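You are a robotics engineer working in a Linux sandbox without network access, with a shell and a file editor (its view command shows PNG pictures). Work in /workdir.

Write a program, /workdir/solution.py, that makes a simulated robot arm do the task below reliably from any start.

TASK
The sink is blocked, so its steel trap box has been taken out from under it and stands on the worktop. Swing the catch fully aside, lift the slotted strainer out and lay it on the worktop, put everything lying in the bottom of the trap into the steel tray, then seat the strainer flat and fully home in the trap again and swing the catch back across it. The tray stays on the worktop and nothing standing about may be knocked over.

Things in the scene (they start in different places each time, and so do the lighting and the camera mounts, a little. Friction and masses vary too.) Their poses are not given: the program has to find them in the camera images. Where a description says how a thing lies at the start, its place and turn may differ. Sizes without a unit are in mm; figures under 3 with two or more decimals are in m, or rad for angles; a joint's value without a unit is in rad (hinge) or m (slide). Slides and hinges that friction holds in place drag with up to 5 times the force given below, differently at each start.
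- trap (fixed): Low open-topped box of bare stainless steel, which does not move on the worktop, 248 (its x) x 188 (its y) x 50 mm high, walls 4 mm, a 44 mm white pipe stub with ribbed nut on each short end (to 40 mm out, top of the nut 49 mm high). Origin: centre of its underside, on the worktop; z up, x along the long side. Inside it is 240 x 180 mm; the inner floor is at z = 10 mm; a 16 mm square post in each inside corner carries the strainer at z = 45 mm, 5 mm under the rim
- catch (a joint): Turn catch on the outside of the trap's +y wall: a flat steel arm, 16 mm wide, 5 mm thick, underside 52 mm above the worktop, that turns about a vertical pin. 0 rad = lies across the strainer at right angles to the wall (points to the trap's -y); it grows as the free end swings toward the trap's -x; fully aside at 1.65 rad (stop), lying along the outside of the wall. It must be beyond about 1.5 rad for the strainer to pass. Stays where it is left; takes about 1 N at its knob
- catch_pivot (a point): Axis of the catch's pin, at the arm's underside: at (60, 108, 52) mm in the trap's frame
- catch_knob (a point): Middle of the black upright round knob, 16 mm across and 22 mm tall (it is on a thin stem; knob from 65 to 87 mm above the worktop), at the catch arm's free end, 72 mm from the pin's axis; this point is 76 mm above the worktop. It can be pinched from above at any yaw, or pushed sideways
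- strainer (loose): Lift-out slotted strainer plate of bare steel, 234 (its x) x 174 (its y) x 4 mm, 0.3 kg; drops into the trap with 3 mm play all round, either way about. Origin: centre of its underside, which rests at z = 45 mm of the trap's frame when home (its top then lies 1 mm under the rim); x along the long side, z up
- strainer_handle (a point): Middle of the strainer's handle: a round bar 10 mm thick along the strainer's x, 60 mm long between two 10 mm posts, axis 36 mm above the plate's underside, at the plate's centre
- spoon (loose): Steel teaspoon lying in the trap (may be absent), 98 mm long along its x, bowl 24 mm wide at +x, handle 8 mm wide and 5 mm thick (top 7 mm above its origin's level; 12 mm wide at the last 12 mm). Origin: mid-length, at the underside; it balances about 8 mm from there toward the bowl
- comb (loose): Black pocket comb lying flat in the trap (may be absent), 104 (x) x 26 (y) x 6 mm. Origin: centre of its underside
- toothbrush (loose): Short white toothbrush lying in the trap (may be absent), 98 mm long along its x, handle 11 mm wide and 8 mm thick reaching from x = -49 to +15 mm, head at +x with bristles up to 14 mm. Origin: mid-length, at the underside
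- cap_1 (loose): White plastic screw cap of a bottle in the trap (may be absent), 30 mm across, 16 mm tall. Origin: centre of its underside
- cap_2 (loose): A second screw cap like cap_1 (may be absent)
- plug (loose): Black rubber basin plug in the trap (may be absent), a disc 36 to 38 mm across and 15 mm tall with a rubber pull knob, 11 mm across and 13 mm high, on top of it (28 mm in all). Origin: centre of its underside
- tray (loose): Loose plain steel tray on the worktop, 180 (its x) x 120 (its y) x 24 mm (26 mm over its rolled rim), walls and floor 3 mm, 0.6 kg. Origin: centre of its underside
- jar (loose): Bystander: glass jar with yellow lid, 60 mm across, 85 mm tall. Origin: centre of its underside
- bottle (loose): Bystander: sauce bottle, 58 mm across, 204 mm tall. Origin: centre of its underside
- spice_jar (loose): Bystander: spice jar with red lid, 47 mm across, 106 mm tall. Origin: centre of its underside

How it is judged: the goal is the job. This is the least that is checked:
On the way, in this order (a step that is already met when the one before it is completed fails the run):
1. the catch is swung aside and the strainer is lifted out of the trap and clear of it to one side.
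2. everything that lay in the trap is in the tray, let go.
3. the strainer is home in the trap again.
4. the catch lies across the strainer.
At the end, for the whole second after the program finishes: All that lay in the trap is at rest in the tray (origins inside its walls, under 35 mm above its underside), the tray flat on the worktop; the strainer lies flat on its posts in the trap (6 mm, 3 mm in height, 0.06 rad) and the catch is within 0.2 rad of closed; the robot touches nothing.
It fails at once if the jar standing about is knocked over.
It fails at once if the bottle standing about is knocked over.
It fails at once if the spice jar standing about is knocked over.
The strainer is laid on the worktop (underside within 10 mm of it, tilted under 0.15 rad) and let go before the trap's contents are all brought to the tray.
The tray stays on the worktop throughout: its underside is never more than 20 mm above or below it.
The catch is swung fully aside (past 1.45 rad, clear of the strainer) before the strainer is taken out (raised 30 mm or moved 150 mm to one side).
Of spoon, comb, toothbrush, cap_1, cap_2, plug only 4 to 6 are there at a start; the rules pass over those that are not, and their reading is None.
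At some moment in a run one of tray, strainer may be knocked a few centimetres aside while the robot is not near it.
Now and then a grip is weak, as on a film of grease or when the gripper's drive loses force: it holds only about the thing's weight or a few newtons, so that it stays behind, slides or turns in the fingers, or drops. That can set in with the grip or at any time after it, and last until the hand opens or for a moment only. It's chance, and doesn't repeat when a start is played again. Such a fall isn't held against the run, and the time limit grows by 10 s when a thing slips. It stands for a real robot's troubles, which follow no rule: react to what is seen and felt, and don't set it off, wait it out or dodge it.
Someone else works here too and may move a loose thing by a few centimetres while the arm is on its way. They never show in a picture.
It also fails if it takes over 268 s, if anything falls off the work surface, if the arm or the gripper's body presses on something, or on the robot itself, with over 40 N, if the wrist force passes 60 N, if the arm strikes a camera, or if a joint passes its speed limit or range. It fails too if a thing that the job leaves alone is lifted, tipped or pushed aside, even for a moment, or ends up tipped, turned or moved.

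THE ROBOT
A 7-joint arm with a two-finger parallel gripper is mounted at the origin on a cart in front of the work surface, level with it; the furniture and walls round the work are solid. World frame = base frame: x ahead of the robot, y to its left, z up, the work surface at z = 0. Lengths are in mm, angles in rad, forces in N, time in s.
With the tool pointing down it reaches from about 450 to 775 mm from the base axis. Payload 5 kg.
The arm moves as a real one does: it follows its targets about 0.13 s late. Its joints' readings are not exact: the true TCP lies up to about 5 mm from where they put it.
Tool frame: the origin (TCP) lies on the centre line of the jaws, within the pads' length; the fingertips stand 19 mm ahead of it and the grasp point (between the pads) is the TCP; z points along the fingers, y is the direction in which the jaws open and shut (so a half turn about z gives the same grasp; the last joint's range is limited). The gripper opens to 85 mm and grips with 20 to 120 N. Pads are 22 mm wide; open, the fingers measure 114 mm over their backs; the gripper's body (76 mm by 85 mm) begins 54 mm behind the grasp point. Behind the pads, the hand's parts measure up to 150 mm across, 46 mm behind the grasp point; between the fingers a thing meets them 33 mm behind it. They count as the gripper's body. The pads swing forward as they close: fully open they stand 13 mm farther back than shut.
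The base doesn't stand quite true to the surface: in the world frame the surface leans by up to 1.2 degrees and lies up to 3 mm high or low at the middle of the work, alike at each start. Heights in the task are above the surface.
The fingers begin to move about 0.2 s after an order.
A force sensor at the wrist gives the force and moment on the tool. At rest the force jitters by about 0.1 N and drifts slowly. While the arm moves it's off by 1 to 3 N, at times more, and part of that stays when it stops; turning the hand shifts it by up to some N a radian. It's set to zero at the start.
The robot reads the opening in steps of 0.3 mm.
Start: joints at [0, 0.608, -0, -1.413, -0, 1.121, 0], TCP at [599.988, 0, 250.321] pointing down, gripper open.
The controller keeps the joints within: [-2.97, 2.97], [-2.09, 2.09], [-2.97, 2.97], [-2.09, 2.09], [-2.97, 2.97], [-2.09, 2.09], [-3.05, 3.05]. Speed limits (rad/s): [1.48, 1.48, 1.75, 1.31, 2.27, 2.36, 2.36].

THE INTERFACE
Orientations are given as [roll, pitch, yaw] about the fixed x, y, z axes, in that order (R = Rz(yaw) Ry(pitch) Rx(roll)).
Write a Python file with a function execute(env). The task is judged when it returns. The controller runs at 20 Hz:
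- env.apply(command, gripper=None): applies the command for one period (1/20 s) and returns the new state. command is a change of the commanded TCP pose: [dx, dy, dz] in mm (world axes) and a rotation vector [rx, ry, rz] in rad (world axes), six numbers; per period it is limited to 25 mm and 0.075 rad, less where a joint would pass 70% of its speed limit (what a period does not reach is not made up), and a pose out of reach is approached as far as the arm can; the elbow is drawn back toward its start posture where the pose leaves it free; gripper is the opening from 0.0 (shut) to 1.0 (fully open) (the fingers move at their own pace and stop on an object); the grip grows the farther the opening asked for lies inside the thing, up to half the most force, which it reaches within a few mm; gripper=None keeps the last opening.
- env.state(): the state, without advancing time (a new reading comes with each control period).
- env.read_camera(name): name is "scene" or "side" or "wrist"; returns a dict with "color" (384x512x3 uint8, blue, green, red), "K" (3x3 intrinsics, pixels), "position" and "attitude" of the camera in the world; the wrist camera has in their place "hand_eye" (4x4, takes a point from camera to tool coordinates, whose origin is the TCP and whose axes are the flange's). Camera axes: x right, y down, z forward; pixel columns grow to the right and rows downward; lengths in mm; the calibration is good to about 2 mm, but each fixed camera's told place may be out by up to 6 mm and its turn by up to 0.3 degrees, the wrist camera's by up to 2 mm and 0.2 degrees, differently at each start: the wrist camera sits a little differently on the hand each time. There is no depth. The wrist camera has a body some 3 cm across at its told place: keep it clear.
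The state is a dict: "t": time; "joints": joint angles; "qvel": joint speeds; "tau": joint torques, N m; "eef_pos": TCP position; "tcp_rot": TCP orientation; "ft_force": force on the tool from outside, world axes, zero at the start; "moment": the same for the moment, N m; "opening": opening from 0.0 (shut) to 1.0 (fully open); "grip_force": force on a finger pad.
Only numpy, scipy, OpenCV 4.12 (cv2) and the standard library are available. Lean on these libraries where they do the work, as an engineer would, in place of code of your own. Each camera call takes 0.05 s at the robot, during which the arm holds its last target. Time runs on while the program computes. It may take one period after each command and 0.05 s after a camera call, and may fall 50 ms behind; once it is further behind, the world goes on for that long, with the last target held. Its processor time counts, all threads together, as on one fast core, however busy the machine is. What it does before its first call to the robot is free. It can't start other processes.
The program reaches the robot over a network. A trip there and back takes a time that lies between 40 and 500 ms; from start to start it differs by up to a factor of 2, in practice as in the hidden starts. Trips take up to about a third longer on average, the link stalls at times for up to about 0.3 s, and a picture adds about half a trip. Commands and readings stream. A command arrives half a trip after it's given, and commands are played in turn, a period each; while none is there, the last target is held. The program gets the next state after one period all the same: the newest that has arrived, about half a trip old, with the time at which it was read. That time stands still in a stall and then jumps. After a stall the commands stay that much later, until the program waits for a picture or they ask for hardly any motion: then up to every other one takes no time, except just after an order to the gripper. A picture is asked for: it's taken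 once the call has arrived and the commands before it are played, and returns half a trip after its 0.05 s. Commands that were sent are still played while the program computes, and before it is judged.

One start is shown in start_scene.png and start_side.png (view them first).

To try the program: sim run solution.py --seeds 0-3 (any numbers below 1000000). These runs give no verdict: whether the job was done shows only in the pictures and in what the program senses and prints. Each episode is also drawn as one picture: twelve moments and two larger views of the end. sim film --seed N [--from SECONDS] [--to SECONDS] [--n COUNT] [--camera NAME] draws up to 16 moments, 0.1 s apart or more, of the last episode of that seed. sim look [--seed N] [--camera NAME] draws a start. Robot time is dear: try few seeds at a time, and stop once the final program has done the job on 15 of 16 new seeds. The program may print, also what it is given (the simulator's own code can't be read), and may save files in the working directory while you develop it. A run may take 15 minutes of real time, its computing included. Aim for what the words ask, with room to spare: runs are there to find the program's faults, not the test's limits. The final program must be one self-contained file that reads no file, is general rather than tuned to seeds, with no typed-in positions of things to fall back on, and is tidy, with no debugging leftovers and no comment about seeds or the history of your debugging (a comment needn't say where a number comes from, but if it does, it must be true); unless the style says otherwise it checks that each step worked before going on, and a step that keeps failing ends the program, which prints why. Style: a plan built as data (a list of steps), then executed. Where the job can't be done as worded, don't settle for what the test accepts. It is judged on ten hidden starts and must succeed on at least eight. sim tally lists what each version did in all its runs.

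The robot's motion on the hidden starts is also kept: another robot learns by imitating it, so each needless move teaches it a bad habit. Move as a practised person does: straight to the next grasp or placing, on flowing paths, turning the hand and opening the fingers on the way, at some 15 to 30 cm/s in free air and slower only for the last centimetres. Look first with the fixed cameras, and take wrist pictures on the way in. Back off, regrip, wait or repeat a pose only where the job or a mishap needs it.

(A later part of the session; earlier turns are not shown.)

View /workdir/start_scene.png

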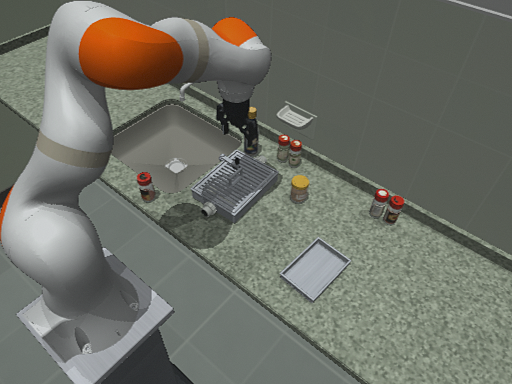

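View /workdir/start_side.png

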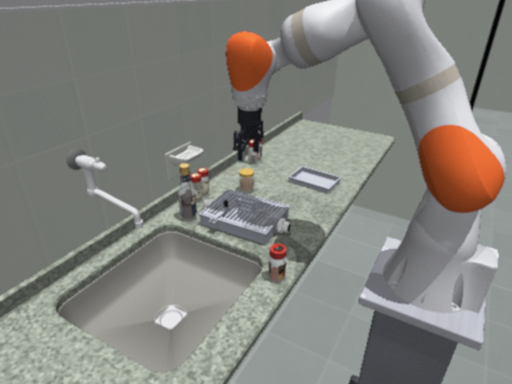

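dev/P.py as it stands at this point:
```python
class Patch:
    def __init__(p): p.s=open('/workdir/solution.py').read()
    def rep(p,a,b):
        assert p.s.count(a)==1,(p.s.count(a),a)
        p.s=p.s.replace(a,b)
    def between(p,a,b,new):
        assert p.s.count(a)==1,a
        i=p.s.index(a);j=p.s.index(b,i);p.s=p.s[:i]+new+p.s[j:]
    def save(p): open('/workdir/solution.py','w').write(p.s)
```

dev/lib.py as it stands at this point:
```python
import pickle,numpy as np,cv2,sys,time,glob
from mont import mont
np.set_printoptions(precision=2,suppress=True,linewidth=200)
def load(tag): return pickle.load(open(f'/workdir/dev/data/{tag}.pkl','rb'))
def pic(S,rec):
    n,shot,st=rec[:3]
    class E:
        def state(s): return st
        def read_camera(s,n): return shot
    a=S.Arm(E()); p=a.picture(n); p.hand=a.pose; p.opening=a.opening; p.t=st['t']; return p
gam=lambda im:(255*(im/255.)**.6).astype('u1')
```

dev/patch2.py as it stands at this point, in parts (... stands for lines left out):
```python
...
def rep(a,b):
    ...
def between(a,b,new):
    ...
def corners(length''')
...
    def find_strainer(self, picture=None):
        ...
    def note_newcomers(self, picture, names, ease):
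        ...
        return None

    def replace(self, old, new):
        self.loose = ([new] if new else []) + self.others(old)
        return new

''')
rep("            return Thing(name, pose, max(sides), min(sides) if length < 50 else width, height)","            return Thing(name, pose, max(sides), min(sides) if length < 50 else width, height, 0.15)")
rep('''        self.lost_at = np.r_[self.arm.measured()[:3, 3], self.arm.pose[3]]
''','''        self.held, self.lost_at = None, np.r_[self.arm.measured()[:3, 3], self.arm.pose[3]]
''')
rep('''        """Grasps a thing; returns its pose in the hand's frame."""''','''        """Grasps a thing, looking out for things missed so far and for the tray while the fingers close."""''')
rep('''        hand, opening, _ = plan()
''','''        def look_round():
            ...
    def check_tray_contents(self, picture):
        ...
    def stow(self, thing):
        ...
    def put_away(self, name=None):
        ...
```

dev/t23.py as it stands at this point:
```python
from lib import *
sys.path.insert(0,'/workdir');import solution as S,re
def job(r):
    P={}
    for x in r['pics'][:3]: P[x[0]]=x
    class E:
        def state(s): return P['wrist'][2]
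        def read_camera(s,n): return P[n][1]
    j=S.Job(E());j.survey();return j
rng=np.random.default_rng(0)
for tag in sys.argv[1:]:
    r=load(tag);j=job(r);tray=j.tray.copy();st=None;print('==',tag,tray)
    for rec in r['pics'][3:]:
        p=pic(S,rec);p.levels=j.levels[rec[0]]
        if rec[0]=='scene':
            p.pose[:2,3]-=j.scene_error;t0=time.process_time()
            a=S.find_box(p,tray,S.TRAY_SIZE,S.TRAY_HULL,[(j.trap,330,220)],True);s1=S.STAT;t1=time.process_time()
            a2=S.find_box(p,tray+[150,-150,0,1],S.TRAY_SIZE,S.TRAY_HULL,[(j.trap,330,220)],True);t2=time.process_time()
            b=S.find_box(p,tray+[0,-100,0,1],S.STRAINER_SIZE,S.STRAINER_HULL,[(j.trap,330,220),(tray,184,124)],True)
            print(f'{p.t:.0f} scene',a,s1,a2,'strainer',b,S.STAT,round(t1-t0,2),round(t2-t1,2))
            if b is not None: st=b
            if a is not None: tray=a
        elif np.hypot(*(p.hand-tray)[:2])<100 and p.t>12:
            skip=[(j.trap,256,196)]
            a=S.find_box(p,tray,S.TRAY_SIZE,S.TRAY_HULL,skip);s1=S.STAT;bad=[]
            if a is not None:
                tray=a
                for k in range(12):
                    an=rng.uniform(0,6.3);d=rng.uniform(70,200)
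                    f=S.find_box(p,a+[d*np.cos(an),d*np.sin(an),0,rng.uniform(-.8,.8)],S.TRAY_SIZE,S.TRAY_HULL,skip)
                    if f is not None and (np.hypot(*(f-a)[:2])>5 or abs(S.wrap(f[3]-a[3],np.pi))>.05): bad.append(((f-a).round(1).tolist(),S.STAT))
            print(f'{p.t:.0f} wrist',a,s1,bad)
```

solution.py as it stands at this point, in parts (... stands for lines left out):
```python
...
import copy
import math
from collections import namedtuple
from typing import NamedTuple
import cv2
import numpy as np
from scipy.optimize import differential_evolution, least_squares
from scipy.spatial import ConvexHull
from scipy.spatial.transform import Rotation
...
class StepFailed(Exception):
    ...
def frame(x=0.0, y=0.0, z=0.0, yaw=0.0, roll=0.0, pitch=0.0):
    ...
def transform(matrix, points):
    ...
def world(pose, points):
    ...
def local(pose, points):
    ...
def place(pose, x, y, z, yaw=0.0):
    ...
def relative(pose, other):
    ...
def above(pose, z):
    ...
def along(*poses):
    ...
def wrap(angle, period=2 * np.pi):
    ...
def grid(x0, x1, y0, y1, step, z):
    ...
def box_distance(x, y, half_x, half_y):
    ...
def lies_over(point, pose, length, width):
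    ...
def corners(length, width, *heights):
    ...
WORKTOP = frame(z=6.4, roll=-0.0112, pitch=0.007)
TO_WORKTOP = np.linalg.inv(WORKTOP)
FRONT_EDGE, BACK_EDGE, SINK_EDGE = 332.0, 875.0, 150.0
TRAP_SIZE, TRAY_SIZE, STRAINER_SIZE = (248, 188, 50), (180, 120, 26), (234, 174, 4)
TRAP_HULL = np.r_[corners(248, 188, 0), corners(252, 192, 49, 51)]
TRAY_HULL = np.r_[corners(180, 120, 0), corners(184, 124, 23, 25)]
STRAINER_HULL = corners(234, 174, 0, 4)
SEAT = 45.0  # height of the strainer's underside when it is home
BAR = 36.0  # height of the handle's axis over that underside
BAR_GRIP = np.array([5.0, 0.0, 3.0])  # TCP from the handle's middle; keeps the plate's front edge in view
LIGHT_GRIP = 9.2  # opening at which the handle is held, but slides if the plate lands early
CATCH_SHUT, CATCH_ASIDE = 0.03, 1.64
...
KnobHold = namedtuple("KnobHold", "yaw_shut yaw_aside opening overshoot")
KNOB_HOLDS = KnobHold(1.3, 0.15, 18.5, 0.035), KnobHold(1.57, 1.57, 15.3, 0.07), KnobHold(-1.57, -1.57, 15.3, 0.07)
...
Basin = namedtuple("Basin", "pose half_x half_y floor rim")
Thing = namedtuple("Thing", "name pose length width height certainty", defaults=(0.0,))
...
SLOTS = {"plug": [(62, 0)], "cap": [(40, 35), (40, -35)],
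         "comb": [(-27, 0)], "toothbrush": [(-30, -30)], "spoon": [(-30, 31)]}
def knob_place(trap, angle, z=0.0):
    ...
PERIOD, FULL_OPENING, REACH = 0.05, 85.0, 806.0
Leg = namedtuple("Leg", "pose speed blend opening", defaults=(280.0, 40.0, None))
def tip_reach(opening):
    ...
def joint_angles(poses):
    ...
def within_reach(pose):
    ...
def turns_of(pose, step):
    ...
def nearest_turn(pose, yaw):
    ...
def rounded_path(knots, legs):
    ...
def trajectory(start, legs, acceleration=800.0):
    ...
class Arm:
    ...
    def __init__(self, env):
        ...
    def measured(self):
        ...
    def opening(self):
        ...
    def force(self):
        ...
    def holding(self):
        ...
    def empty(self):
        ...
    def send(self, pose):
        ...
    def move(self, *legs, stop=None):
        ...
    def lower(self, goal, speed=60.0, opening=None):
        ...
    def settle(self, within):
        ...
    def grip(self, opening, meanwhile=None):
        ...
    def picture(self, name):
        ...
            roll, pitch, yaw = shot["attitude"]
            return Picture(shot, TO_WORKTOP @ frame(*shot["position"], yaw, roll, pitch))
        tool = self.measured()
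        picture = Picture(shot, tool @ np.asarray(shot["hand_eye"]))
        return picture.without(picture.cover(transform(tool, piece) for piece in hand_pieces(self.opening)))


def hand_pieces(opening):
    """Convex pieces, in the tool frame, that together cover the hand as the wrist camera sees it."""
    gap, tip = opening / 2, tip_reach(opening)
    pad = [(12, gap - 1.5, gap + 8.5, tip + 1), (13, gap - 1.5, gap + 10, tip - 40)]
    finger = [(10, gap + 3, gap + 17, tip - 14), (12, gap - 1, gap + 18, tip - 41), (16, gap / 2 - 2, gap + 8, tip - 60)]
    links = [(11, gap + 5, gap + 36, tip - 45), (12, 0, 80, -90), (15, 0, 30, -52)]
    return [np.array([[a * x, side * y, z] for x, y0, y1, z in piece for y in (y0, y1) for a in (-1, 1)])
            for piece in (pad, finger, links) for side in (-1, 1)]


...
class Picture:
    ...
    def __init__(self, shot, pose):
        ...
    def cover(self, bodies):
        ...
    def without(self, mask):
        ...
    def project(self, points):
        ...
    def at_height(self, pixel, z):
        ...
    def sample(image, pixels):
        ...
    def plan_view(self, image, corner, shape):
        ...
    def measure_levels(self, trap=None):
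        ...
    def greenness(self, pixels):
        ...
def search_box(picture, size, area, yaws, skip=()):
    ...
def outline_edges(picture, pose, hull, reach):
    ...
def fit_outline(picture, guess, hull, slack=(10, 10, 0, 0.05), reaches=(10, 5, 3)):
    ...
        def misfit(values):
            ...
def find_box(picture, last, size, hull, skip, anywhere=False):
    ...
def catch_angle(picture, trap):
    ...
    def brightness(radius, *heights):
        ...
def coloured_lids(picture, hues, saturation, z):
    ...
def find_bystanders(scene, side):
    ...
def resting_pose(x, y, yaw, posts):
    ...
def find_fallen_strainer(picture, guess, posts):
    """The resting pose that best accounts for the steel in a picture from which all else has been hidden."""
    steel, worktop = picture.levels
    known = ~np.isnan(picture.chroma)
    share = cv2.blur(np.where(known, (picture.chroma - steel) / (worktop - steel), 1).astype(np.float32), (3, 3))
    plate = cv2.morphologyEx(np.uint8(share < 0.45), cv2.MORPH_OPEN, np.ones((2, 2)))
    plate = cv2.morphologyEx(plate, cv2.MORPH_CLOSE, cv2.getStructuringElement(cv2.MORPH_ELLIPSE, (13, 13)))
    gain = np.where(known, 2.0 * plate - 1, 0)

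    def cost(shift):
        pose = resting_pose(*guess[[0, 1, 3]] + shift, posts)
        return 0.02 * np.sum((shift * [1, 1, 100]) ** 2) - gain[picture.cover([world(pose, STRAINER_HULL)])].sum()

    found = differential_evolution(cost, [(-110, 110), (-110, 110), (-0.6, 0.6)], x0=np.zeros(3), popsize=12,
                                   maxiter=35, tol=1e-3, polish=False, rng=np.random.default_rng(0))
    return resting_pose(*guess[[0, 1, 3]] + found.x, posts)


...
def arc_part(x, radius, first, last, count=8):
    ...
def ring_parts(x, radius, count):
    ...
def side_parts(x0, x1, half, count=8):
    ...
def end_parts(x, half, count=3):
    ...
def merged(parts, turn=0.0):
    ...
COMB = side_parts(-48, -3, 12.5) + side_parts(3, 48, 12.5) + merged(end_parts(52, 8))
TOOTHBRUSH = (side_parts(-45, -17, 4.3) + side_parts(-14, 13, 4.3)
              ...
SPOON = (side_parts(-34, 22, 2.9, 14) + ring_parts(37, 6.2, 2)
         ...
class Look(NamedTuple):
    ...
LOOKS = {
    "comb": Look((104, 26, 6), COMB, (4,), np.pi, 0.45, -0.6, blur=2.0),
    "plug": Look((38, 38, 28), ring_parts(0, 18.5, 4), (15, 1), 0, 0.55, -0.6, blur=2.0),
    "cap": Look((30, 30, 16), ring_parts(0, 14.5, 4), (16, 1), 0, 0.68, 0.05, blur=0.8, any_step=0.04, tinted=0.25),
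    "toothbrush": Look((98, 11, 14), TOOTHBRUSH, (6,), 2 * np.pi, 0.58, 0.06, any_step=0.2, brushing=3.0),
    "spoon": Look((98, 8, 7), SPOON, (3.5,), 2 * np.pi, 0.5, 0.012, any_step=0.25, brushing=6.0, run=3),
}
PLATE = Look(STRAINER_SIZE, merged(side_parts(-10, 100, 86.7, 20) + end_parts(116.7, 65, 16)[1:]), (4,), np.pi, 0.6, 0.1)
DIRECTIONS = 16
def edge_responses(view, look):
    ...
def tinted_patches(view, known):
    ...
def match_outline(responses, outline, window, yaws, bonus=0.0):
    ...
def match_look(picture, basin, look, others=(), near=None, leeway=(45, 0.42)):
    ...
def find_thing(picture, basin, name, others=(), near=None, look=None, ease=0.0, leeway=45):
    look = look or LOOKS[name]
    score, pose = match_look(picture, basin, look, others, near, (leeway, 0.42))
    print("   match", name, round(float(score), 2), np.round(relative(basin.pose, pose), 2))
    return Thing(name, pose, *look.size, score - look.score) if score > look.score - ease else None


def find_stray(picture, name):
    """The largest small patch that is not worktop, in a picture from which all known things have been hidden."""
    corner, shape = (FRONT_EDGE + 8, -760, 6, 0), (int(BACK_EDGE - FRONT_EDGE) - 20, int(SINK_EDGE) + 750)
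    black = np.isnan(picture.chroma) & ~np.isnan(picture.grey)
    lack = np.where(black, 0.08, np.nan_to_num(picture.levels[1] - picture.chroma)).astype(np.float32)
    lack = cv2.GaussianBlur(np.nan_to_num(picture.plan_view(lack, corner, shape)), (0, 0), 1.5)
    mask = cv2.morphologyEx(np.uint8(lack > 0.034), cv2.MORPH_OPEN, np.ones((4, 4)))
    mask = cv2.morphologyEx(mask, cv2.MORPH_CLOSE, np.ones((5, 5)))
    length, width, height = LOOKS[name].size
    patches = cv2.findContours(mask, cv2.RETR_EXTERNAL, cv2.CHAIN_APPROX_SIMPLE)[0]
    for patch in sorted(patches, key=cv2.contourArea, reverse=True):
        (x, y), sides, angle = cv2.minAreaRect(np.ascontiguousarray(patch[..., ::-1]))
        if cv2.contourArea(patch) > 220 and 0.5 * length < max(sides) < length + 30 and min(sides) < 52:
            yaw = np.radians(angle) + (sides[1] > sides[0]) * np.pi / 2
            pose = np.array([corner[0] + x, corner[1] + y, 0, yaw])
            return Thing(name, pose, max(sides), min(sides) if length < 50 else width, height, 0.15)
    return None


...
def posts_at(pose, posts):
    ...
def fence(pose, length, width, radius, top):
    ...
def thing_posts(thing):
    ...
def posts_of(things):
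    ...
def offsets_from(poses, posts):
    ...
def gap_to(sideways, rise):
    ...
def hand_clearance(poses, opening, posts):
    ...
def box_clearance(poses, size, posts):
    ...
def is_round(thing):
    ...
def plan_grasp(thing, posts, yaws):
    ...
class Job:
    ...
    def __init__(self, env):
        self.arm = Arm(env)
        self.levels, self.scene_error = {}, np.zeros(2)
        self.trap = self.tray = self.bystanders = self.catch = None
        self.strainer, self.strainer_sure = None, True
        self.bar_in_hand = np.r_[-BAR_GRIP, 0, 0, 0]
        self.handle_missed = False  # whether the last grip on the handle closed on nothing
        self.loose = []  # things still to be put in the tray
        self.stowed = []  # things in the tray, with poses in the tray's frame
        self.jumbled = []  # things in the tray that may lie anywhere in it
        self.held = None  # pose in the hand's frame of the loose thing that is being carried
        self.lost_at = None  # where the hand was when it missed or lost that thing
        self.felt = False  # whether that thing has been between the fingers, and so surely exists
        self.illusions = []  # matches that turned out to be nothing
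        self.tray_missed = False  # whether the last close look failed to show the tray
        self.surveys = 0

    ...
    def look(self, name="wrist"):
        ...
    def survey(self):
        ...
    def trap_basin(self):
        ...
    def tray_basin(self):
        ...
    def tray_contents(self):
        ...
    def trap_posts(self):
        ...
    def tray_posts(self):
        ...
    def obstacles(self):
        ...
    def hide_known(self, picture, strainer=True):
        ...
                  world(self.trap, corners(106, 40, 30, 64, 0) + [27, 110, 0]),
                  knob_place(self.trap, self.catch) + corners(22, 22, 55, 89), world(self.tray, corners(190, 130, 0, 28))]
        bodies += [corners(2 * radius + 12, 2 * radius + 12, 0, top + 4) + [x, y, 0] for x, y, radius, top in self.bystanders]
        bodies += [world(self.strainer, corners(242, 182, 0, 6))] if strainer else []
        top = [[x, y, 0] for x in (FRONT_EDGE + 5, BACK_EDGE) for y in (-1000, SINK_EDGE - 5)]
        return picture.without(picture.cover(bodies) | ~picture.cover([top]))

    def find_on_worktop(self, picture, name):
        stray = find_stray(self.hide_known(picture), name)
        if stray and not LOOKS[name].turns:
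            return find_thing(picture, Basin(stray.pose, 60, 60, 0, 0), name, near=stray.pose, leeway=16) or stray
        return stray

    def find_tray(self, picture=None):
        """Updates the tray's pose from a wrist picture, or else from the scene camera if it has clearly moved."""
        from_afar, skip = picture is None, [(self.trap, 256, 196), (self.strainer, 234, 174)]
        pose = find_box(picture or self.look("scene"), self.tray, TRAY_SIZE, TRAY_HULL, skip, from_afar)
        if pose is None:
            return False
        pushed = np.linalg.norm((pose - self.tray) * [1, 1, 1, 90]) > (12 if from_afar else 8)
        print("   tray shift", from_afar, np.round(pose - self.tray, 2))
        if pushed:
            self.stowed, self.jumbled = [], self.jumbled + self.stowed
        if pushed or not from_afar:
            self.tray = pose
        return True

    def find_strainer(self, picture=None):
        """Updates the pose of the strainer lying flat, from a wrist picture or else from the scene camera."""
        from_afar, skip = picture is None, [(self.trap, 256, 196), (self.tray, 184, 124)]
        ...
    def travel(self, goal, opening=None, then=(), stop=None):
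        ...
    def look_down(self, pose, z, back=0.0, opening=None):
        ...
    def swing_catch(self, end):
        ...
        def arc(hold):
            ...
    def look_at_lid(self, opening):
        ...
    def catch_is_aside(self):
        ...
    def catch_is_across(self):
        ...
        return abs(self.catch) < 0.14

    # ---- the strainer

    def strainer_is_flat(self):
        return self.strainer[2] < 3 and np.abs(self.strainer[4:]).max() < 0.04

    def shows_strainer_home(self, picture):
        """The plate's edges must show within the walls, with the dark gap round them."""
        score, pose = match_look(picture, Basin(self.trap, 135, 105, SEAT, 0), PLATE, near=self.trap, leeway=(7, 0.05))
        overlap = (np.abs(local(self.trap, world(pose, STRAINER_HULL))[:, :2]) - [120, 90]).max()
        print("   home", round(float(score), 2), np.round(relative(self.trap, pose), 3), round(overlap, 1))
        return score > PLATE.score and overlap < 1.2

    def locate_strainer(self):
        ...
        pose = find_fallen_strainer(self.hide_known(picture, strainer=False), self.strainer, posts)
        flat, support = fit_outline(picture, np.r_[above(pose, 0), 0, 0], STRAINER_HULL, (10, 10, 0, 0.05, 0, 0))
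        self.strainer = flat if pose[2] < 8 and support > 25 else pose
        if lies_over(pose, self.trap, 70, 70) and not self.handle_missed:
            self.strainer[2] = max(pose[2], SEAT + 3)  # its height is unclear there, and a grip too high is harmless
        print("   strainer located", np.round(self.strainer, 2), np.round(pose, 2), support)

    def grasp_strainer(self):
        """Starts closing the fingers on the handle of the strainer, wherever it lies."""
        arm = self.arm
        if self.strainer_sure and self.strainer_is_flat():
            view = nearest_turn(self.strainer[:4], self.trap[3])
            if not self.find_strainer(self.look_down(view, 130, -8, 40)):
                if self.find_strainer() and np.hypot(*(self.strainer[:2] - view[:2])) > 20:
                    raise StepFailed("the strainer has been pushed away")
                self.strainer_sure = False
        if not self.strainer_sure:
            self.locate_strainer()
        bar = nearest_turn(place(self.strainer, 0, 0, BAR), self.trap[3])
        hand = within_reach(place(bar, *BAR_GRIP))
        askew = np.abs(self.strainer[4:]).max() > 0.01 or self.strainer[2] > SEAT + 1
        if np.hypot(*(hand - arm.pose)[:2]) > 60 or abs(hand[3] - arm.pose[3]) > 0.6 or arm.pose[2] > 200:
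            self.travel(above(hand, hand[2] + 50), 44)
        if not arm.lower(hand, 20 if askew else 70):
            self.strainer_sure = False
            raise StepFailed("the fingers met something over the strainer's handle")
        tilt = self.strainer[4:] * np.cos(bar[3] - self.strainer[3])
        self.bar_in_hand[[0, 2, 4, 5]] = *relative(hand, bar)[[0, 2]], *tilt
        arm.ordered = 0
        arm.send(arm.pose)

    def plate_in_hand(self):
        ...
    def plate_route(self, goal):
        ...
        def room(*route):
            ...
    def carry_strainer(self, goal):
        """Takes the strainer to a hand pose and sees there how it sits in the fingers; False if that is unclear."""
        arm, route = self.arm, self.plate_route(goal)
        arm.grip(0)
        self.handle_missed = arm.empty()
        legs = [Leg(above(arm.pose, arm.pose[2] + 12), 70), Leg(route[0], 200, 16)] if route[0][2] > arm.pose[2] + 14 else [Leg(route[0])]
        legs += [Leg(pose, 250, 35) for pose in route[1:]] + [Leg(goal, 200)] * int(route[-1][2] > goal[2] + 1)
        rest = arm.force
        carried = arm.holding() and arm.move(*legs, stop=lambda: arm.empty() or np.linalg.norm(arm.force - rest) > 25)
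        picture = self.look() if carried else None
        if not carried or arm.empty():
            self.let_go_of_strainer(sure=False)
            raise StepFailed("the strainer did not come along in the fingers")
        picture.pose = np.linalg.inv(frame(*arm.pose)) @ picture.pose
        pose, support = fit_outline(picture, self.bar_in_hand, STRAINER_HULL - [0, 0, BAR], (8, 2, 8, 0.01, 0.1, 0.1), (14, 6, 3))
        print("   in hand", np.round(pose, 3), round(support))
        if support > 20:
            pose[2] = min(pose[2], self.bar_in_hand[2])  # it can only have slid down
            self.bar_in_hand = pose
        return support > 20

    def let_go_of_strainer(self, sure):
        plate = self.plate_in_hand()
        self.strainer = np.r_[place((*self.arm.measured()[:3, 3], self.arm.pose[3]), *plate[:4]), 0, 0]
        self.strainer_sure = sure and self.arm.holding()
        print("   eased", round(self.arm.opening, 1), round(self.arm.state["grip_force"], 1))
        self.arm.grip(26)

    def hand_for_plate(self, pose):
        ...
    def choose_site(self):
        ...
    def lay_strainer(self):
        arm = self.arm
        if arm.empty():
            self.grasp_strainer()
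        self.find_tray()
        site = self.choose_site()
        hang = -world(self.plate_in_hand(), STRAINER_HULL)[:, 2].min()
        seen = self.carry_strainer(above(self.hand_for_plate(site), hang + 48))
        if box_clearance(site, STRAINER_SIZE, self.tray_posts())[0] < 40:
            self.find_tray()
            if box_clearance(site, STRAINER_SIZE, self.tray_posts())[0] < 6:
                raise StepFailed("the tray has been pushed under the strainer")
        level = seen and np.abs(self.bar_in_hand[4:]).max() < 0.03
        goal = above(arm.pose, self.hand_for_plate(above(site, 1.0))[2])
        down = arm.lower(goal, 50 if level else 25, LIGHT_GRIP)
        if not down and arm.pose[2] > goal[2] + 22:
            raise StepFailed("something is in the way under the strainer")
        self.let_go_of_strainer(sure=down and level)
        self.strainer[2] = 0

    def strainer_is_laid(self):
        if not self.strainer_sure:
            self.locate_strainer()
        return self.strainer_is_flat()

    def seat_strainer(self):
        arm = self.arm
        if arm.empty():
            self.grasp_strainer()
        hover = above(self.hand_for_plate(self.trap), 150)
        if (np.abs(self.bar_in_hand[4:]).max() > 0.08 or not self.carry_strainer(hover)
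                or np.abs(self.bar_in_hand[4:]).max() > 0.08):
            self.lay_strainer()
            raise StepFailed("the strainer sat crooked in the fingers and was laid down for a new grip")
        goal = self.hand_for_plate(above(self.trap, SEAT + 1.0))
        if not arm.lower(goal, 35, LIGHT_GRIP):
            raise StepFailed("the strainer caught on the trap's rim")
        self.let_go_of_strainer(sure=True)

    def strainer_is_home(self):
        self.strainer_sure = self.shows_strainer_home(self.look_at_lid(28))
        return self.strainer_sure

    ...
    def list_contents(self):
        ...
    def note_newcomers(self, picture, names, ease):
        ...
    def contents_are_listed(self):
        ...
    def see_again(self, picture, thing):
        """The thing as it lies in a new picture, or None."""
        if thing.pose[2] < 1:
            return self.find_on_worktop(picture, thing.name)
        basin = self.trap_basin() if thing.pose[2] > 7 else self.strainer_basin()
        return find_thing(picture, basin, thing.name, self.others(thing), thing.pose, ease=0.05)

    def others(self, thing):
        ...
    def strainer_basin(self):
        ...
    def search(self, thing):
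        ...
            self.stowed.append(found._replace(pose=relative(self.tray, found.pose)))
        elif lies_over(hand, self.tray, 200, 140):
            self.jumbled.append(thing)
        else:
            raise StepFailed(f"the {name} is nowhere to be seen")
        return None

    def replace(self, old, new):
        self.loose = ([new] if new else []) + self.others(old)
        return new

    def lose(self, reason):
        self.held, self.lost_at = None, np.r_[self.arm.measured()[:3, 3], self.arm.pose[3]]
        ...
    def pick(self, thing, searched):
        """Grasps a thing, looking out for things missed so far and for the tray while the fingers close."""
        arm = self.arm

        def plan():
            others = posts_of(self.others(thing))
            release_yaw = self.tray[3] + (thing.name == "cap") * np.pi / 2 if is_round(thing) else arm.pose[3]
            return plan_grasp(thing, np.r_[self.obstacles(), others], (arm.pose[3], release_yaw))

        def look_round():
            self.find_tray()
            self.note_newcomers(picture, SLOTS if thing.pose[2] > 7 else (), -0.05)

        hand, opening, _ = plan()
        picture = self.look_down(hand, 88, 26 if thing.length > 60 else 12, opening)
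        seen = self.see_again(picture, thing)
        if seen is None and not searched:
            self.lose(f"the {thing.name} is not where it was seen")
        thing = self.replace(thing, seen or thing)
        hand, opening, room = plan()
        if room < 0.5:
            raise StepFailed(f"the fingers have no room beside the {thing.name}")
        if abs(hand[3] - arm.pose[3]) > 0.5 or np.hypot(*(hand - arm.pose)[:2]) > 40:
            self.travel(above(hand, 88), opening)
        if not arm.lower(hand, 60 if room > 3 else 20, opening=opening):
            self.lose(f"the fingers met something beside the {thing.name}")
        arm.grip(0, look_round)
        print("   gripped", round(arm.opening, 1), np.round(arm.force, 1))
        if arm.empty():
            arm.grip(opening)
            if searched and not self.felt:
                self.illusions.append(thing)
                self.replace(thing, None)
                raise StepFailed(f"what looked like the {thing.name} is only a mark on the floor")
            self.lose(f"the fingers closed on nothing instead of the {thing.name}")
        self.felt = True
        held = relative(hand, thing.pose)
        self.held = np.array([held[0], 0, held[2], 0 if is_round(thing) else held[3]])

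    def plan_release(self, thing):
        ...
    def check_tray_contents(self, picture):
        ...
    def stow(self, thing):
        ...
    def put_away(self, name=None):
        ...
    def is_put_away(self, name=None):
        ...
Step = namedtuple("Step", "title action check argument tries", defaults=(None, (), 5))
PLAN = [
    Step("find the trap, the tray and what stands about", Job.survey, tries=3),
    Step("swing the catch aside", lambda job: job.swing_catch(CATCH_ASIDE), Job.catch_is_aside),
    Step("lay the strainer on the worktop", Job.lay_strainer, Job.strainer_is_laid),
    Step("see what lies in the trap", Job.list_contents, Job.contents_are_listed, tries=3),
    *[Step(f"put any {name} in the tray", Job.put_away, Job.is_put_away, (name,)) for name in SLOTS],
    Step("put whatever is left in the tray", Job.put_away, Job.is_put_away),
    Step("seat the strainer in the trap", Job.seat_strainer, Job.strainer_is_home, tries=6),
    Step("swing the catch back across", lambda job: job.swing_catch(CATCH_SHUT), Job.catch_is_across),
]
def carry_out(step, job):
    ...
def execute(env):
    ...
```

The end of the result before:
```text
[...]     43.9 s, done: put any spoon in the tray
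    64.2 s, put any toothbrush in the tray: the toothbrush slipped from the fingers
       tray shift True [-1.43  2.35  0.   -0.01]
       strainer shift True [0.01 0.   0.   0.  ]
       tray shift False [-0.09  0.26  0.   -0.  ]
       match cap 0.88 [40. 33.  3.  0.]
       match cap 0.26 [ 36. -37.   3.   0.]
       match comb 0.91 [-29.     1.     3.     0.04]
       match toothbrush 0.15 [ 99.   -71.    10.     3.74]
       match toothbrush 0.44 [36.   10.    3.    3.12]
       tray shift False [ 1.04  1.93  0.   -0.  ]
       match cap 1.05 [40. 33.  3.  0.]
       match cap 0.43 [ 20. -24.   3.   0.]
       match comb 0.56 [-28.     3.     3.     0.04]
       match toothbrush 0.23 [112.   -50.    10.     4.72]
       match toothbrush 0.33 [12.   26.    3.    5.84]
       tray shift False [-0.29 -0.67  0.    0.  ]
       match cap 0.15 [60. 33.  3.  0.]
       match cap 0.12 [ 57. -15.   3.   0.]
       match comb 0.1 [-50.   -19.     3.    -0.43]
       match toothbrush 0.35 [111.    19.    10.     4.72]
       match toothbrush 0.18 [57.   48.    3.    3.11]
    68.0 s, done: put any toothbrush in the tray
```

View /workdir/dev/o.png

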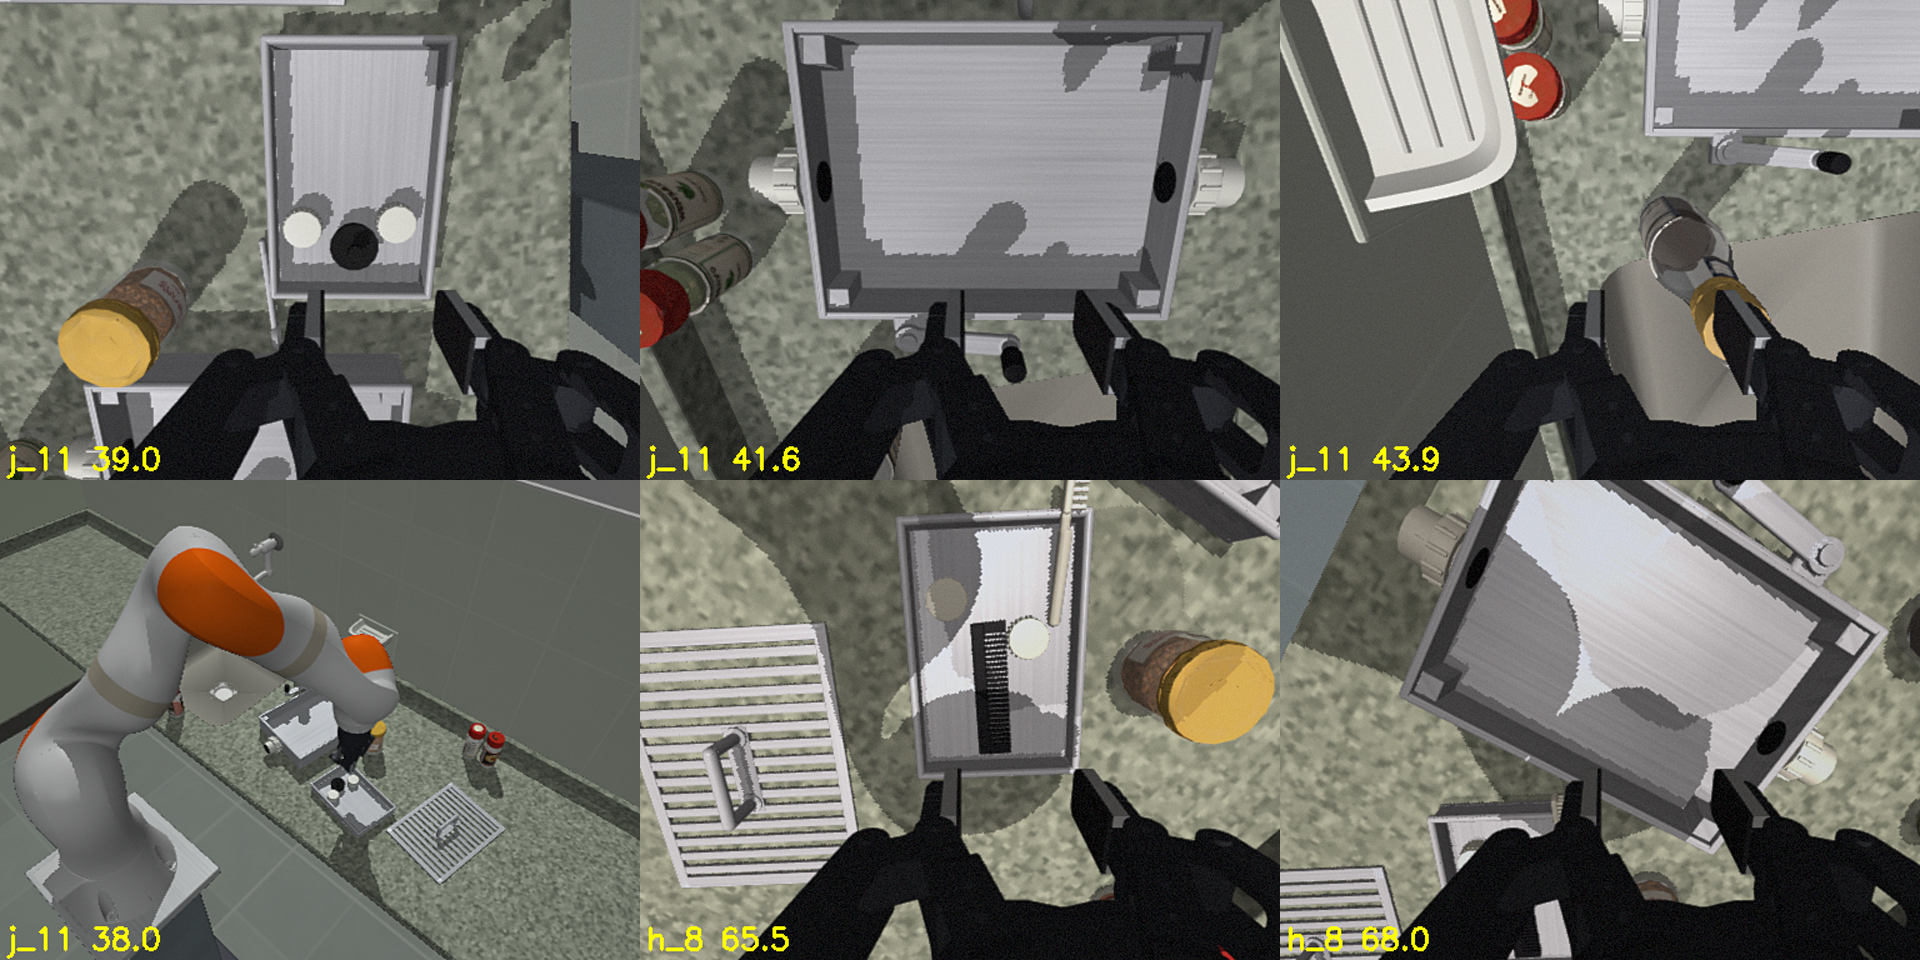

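```bash
cd /workdir/dev && python3 - <<'E'
from P import *
p=Patch();rep=p.rep;between=p.between
# arm mask
rep('''def hand_pieces(opening):''','''def arm_pieces(pose):
    """Convex pieces that together cover the whole arm when the hand is at this pose."""
    base, shoulder, _, _ = joint_angles(pose)[0]
    elbow = [420 * np.sin(shoulder) * np.cos(base), 420 * np.sin(shoulder) * np.sin(base), 360 + 420 * np.cos(shoulder)]
    joints = [pose[:3] + [0, 0, 80], pose[:3] + [0, 0, 290], elbow, [0, 0, 360]]
    cube = corners(190, 190, -105, 105)
    return [np.r_[cube + one, cube + other] for one, other in zip(joints, joints[1:])]


def hand_pieces(opening):''')
# strays
between("def find_stray(","    black = ",'''def find_stray(picture, name):
    """The largest small patch that is not worktop, in a picture from which all known things have been hidden."""
    corner, shape = (FRONT_EDGE + 8, -760, 6, 0), (440, int(SINK_EDGE) + 750)
''')
rep("cv2.contourArea(patch) > 220 and 0.5 * length < max(sides) < length + 30 and","cv2.contourArea(patch) > 150 and 15 < max(sides) < length + 30 and")
between("    def find_on_worktop(","    def find_tray(",'''    def find_on_worktop(self, picture, name):
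        """A thing that shows against the worktop. Part of it may be hidden, or lean on a rim."""
        stray, look = find_stray(self.hide_known(picture), name), LOOKS[name]
        if stray is None:
            return None
        spare = max(look.size[0] - stray.length, 0) / 2
        ground = Basin(place(stray.pose, 0, 0, 0, np.pi / 2), 70, 120, 0, 0)
        matches = [find_thing(picture, ground, name, near=stray.pose + [0, 0, 0, turn], ease=0.08,
                              leeway=np.array([6, 8 + int(spare)]) if look.turns else 16)
                   for turn in np.arange(0, look.turns or 1, np.pi)]
        return surest(matches) or (stray if spare < 12 else None)

    def floor_under(self, pose):
        basins = self.trap_basin(), self.tray_basin(), self.strainer_basin()
        return max(b.floor * lies_over(pose, b.pose, 2 * b.half_x + 30 * (b.rim == 0), 2 * b.half_y + 30 * (b.rim == 0))
                   for b in basins)

''')
rep('''def find_stray(''','''def surest(matches):
    return max(filter(None, matches), key=lambda match: match.certainty, default=None)


def find_stray(''')
rep("width, height, 0.15)","width, height)")
between("        self.find_tray()\n        self.find_strainer()\n","    def replace(",'''        self.find_tray()
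        self.find_strainer()
        scene = self.look("scene")
        stray = find_stray(self.hide_known(scene.without(scene.cover(arm_pieces(self.arm.pose)))), name)
        spots = [hand, self.trap, self.tray] + ([stray.pose] if stray else [])
        for turn in (0, np.pi / 2):
            while spots:
                spots.sort(key=lambda spot: np.hypot(*(spot - self.arm.pose)[:2]))
                picture = self.look_down(np.r_[spots[0][:3], hand[3] - turn * np.sign(hand[3])], 180, 25, 46)
                spots = [spot for spot in spots[1:] if np.hypot(*(spot - spots[0])[:2]) > 30]
                if self.find_tray(picture):
                    self.check_tray_contents(picture)
                in_tray = find_thing(picture, self.tray_basin(), name, self.tray_contents())
                found = surest([find_thing(picture, self.trap_basin(), name, others), self.find_on_worktop(picture, name),
                                lies_over(hand, self.strainer, 330, 270)
                                and find_thing(picture, self.strainer_basin(), name, ease=-0.1)])
                if found and not (in_tray and in_tray.certainty > found.certainty + 0.15):
                    return found
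                if in_tray:
                    self.stowed.append(in_tray._replace(pose=relative(self.tray, in_tray.pose)))
                    return None
            spots = [hand, self.tray]
        if not lies_over(hand, self.tray, 160, 100):
            raise StepFailed(f"the {name} is nowhere to be seen")
        self.jumbled.append(thing)
        return None

''')
rep("            others = posts_of(self.others(thing))\n","            others = posts_of(self.others(thing) + self.tray_contents())\n")
rep('''        if abs(hand[3] - arm.pose[3]) > 0.5 or np.hypot(*(hand - arm.pose)[:2]) > 40:
            self.travel(above(hand, 88), opening)
''','''        thing.pose[2], hand[2] = self.floor_under(hand), hand[2] + self.floor_under(hand) - thing.pose[2]
        if abs(hand[3] - arm.pose[3]) > 0.5 or np.hypot(*(hand - arm.pose)[:2]) > 40:
            self.travel(above(hand, 88), opening)
''')
rep("        if thing.pose[2] < 1:\n","        if thing.pose[2] < 3.5:\n")
# strainer
between("    def shows_strainer_home(","    def grasp_strainer",'''    def shows_strainer_home(self, picture, tolerance):
        """The plate's edges must show within the walls, with the dark gap round them."""
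        score, pose = match_look(picture, Basin(self.trap, 135, 105, SEAT, 0), PLATE, near=self.trap, leeway=(7, 0.05))
        overlap = (np.abs(local(self.trap, world(pose, STRAINER_HULL))[:, :2]) - [120, 90]).max()
        print("   home", round(float(score), 2), np.round(relative(self.trap, pose), 3), round(overlap, 1))
        return score > PLATE.score and overlap < tolerance

    def locate_strainer(self):
        """Looks for the strainer from high up after it has slipped or was not where it had been left."""
        picture = self.look_down(nearest_turn(self.strainer[:4], self.trap[3]), 235, 35, 60)
        if self.shows_strainer_home(picture, 4.5):
            self.strainer, self.strainer_sure = np.r_[above(self.trap, SEAT), 0, 0], True
            return
        posts = np.r_[self.trap_posts()[:-1], self.tray_posts(), fence(self.trap, 228, 168, 1, 10)[::6]]
        pose, pixels = find_fallen_strainer(self.hide_known(picture, strainer=False), self.strainer, posts)
        if lies_over(pose, self.trap, 70, 70):
            # Steel on steel leaves its height unclear, and a first grip too high is harmless.
            self.strainer = pose if self.handle_missed else np.r_[above(pose, max(pose[2], SEAT + 3)), pose[4:]]
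        elif pixels > 3000:
            flat, support = fit_outline(picture, above(pose, 0), STRAINER_HULL)
            self.strainer = np.r_[flat, 0, 0] if pose[2] < 8 and support > 25 else pose
        elif not self.find_strainer():
            raise StepFailed("the strainer is not to be seen")
        self.strainer_sure = True
        print("   strainer located", np.round(self.strainer, 2), np.round(pose, 2), pixels)

''')
rep("self.shows_strainer_home(self.look_at_lid(28))","self.shows_strainer_home(self.look_at_lid(28), 1.2)")
rep('''    """The resting pose that best accounts for the steel in a picture from which all else has been hidden."""''','''    """The resting pose that best accounts for the steel in a picture with all else hidden, and for how many pixels."""''')
rep("    return resting_pose(*guess[[0, 1, 3]] + found.x, posts)","    return resting_pose(*guess[[0, 1, 3]] + found.x, posts), -found.fun")
rep("self.handle_missed = arm.empty()","self.handle_missed = not 6.5 < arm.opening < 11")
rep("carried = arm.holding() and arm.move(","carried = not self.handle_missed and arm.move(")
rep("# whether the last grip on the handle closed on nothing","# whether the last grip failed to get round the handle")
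rep("        if not down and arm.pose[2] > goal[2] + 22:","        if not down and arm.holding() and arm.pose[2] > goal[2] + 22:")
rep("        if not arm.lower(goal, 35, LIGHT_GRIP):","        if not arm.lower(goal, 35, LIGHT_GRIP) and arm.holding():")
rep('''        self.strainer_sure = sure and self.arm.holding()
''','''        self.strainer_sure = sure and self.arm.holding()
        self.strainer[2] = SEAT * lies_over(self.strainer, self.trap, 248, 188)
''')
rep("        self.let_go_of_strainer(sure=down and level)\n        self.strainer[2] = 0\n","        self.let_go_of_strainer(sure=down and level)\n")
p.save()
E
cat > t27.py <<'E'
from lib import *
sys.path.insert(0,'/workdir');import solution as S
exec(open('t23.py').read().split('rng=')[0].split('import solution as S,re')[1])
def get(r,j,t,cam='wrist'):
    rec=min([p for p in r['pics'] if p[0]==cam],key=lambda p:abs(p[2]['t']-t));p=pic(S,rec);p.levels=j.levels[cam]
    if cam=='scene': p.pose[:2,3]-=j.scene_error
    return p
ims=[]
for tag,t,n in (('j_11',39,'spoon'),('j_11',67.1,'spoon'),('h_8',65.5,'toothbrush'),('i_9',53.7,'comb'),('i_9',54.9,'comb'),('i_9',41.3,'cap'),('f_1',28.3,'plug'),('f_1',39.7,'cap'),('j_11',41.6,'spoon')):
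    r=load(tag);j=job(r);j.catch=1.63;sc=get(r,j,t,'scene');j.look=lambda n:sc
    j.strainer=np.array([500,-600,0,0,0,0.]);j.find_tray();j.find_strainer();j.find_tray();p=get(r,j,t);j.find_tray(p)
    st=S.find_stray(j.hide_known(p),n);f=j.find_on_worktop(p,n);print(tag,t,st,f,'scene',S.find_stray(j.hide_known(sc.without(sc.cover(S.arm_pieces(sc.hand)))),n))
    im=p.color.copy();im[np.isnan(j.hide_known(p).grey)]//=2
    if f:
        cv2.polylines(im,[p.project(S.world(f.pose,S.corners(f.length,f.width,5))).astype(np.int32)],1,(0,0,255));S.plan_grasp(f,j.obstacles(),(0,0))
    ims.append(im)
for tag,t in (('j_11',38),('i_9',52.5),('f_1',25.3)):
    r=load(tag);j=job(r);sc=get(r,j,t,'scene');im=sc.color.copy();im[sc.cover(S.arm_pieces(sc.hand))]//=2;ims.append(im)
mont(ims,4,'o.png',.95)
E
python3 t27.py
```

View /workdir/dev/o.png

```text
   tray shift True [ 0.25 -0.08  0.   -0.  ]
   strainer shift True [ 77.38 106.95   0.    -0.2 ]
   tray shift True [ 0.25 -0.08  0.   -0.  ]
   tray shift False [2.32 1.35 0.   0.  ]
j_11 39 None None scene None
   tray shift True [-0.08  0.09  0.   -0.  ]
   tray shift True [-0.08  0.09  0.   -0.  ]
   tray shift False [ 1.03 -0.42  0.    0.  ]
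   match spoon 0.52 [ 3.   24.    0.   -1.64]
   match spoon 0.45 [ 3.   21.    0.    1.58]
j_11 67.1 Thing(name='spoon', pose=array([ 580.11, -163.52,    0.  ,    1.53]), length=49.151485443115234, width=8, height=7, certainty=0.0) Thing(name='spoon', pose=array([ 576.22, -187.4 ,    0.  ,    1.46]), length=98, width=8, height=7, certainty=np.float32(0.018216908)) scene None
   grasp [ 576.22 -187.4    20.69    1.46] 24 -6.0
   tray shift True [ 8.94 12.88  0.   -0.  ]
   strainer shift True [-13.29  52.77   0.    -0.88]
   tray shift True [ 0.    0.01  0.   -0.  ]
   tray shift False [ 1.25 -1.99  0.    0.  ]
h_8 65.5 None None scene None
   tray shift True [-18.99 -10.79   0.    -0.  ]
   strainer shift True [-116.78    7.53    0.     -0.31]
   tray shift True [-0.01 -0.    0.   -0.  ]
   tray shift False [2.74 2.28 0.   0.01]
   match comb 0.81 [ 0.    1.    0.   -1.57]
i_9 53.7 Thing(name='comb', pose=array([ 566.74, -189.11,    0.  ,    1.71]), length=103.91520690917969, width=26, height=6, certainty=0.0) Thing(name='comb', pose=array([ 566.88, -190.1 ,    0.  ,    1.71]), length=104, width=26, height=6, certainty=np.float32(0.35651755)) scene None
   grasp [ 566.88 -190.1    20.16   -1.43] 42 44.7
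   tray shift True [-19.13 -10.83   0.     0.  ]
   strainer shift True [-116.73    7.48    0.     -0.31]
   tray shift True [0.01 0.   0.   0.  ]
   match comb 0.78 [ 2.    0.    0.   -1.55]
i_9 54.9 Thing(name='comb', pose=array([ 567.59, -188.63,    0.  ,    1.71]), length=102.92462921142578, width=26, height=6, certainty=0.0) Thing(name='comb', pose=array([ 565.61, -188.9 ,    0.  ,    1.73]), length=104, width=26, height=6, certainty=np.float32(0.32605064)) scene None
   grasp [ 565.61 -188.9    20.16   -1.41] 42 42.3
   tray shift True [-19.33 -11.03   0.     0.  ]
   strainer shift True [-116.71    7.49    0.     -0.31]
   tray shift True [0.03 0.05 0.   0.  ]
   tray shift False [3.52 1.63 0.   0.01]
   match cap 0.87 [6. 4. 0. 0.]
i_9 41.3 Thing(name='cap', pose=array([ 503.  , -322.5 ,    0.  ,    1.57]), length=37.0, width=26.0, height=16, certainty=0.0) Thing(name='cap', pose=array([ 497.  , -326.5 ,    0.  ,    3.14]), length=30, width=30, height=16, certainty=np.float32(0.19064349)) scene None
   grasp [ 497.   -326.5    25.36    0.79] 46 14.5
   tray shift True [ 0.01 -0.01  0.   -0.  ]
   strainer shift True [-72.43 -55.11   0.    -0.22]
   tray shift True [ 0.   -0.02  0.   -0.  ]
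   tray shift False [1.64 0.63 0.   0.  ]
   match plug 0.81 [-1.  0.  0.  0.]
f_1 28.3 Thing(name='plug', pose=array([ 520.34, -229.53,    0.  ,    1.74]), length=35.01698303222656, width=29.098621368408203, height=28, certainty=0.0) Thing(name='plug', pose=array([ 521.32, -229.36,    0.  ,    3.31]), length=38, width=38, height=28, certainty=np.float32(0.26057273)) scene None
   grasp [ 521.32 -229.36   24.54   -0.62] 54 8.6
   tray shift True [ 0.06  0.19  0.   -0.  ]
   strainer shift True [-109.28   -2.99    0.     -0.29]
   tray shift True [ 0.05  0.17  0.   -0.  ]
   tray shift False [3.66 0.05 0.   0.01]
   match cap 1.2 [4. 1. 0. 0.]
f_1 39.7 Thing(name='cap', pose=array([ 542.15, -258.99,    0.  ,    2.12]), length=24.501556396484375, width=20.70185089111328, height=16, certainty=0.0) Thing(name='cap', pose=array([ 539.26, -261.94,    0.  ,    3.69]), length=30, width=30, height=16, certainty=np.float32(0.51769453)) scene None
   grasp [ 539.26 -261.94   25.36    0.03] 46 38.8
   tray shift True [ 0.25 -0.08  0.   -0.  ]
   strainer shift True [ 77.38 106.95   0.    -0.2 ]
   tray shift True [ 0.25 -0.08  0.   -0.  ]
j_11 41.6 None None scene None
```

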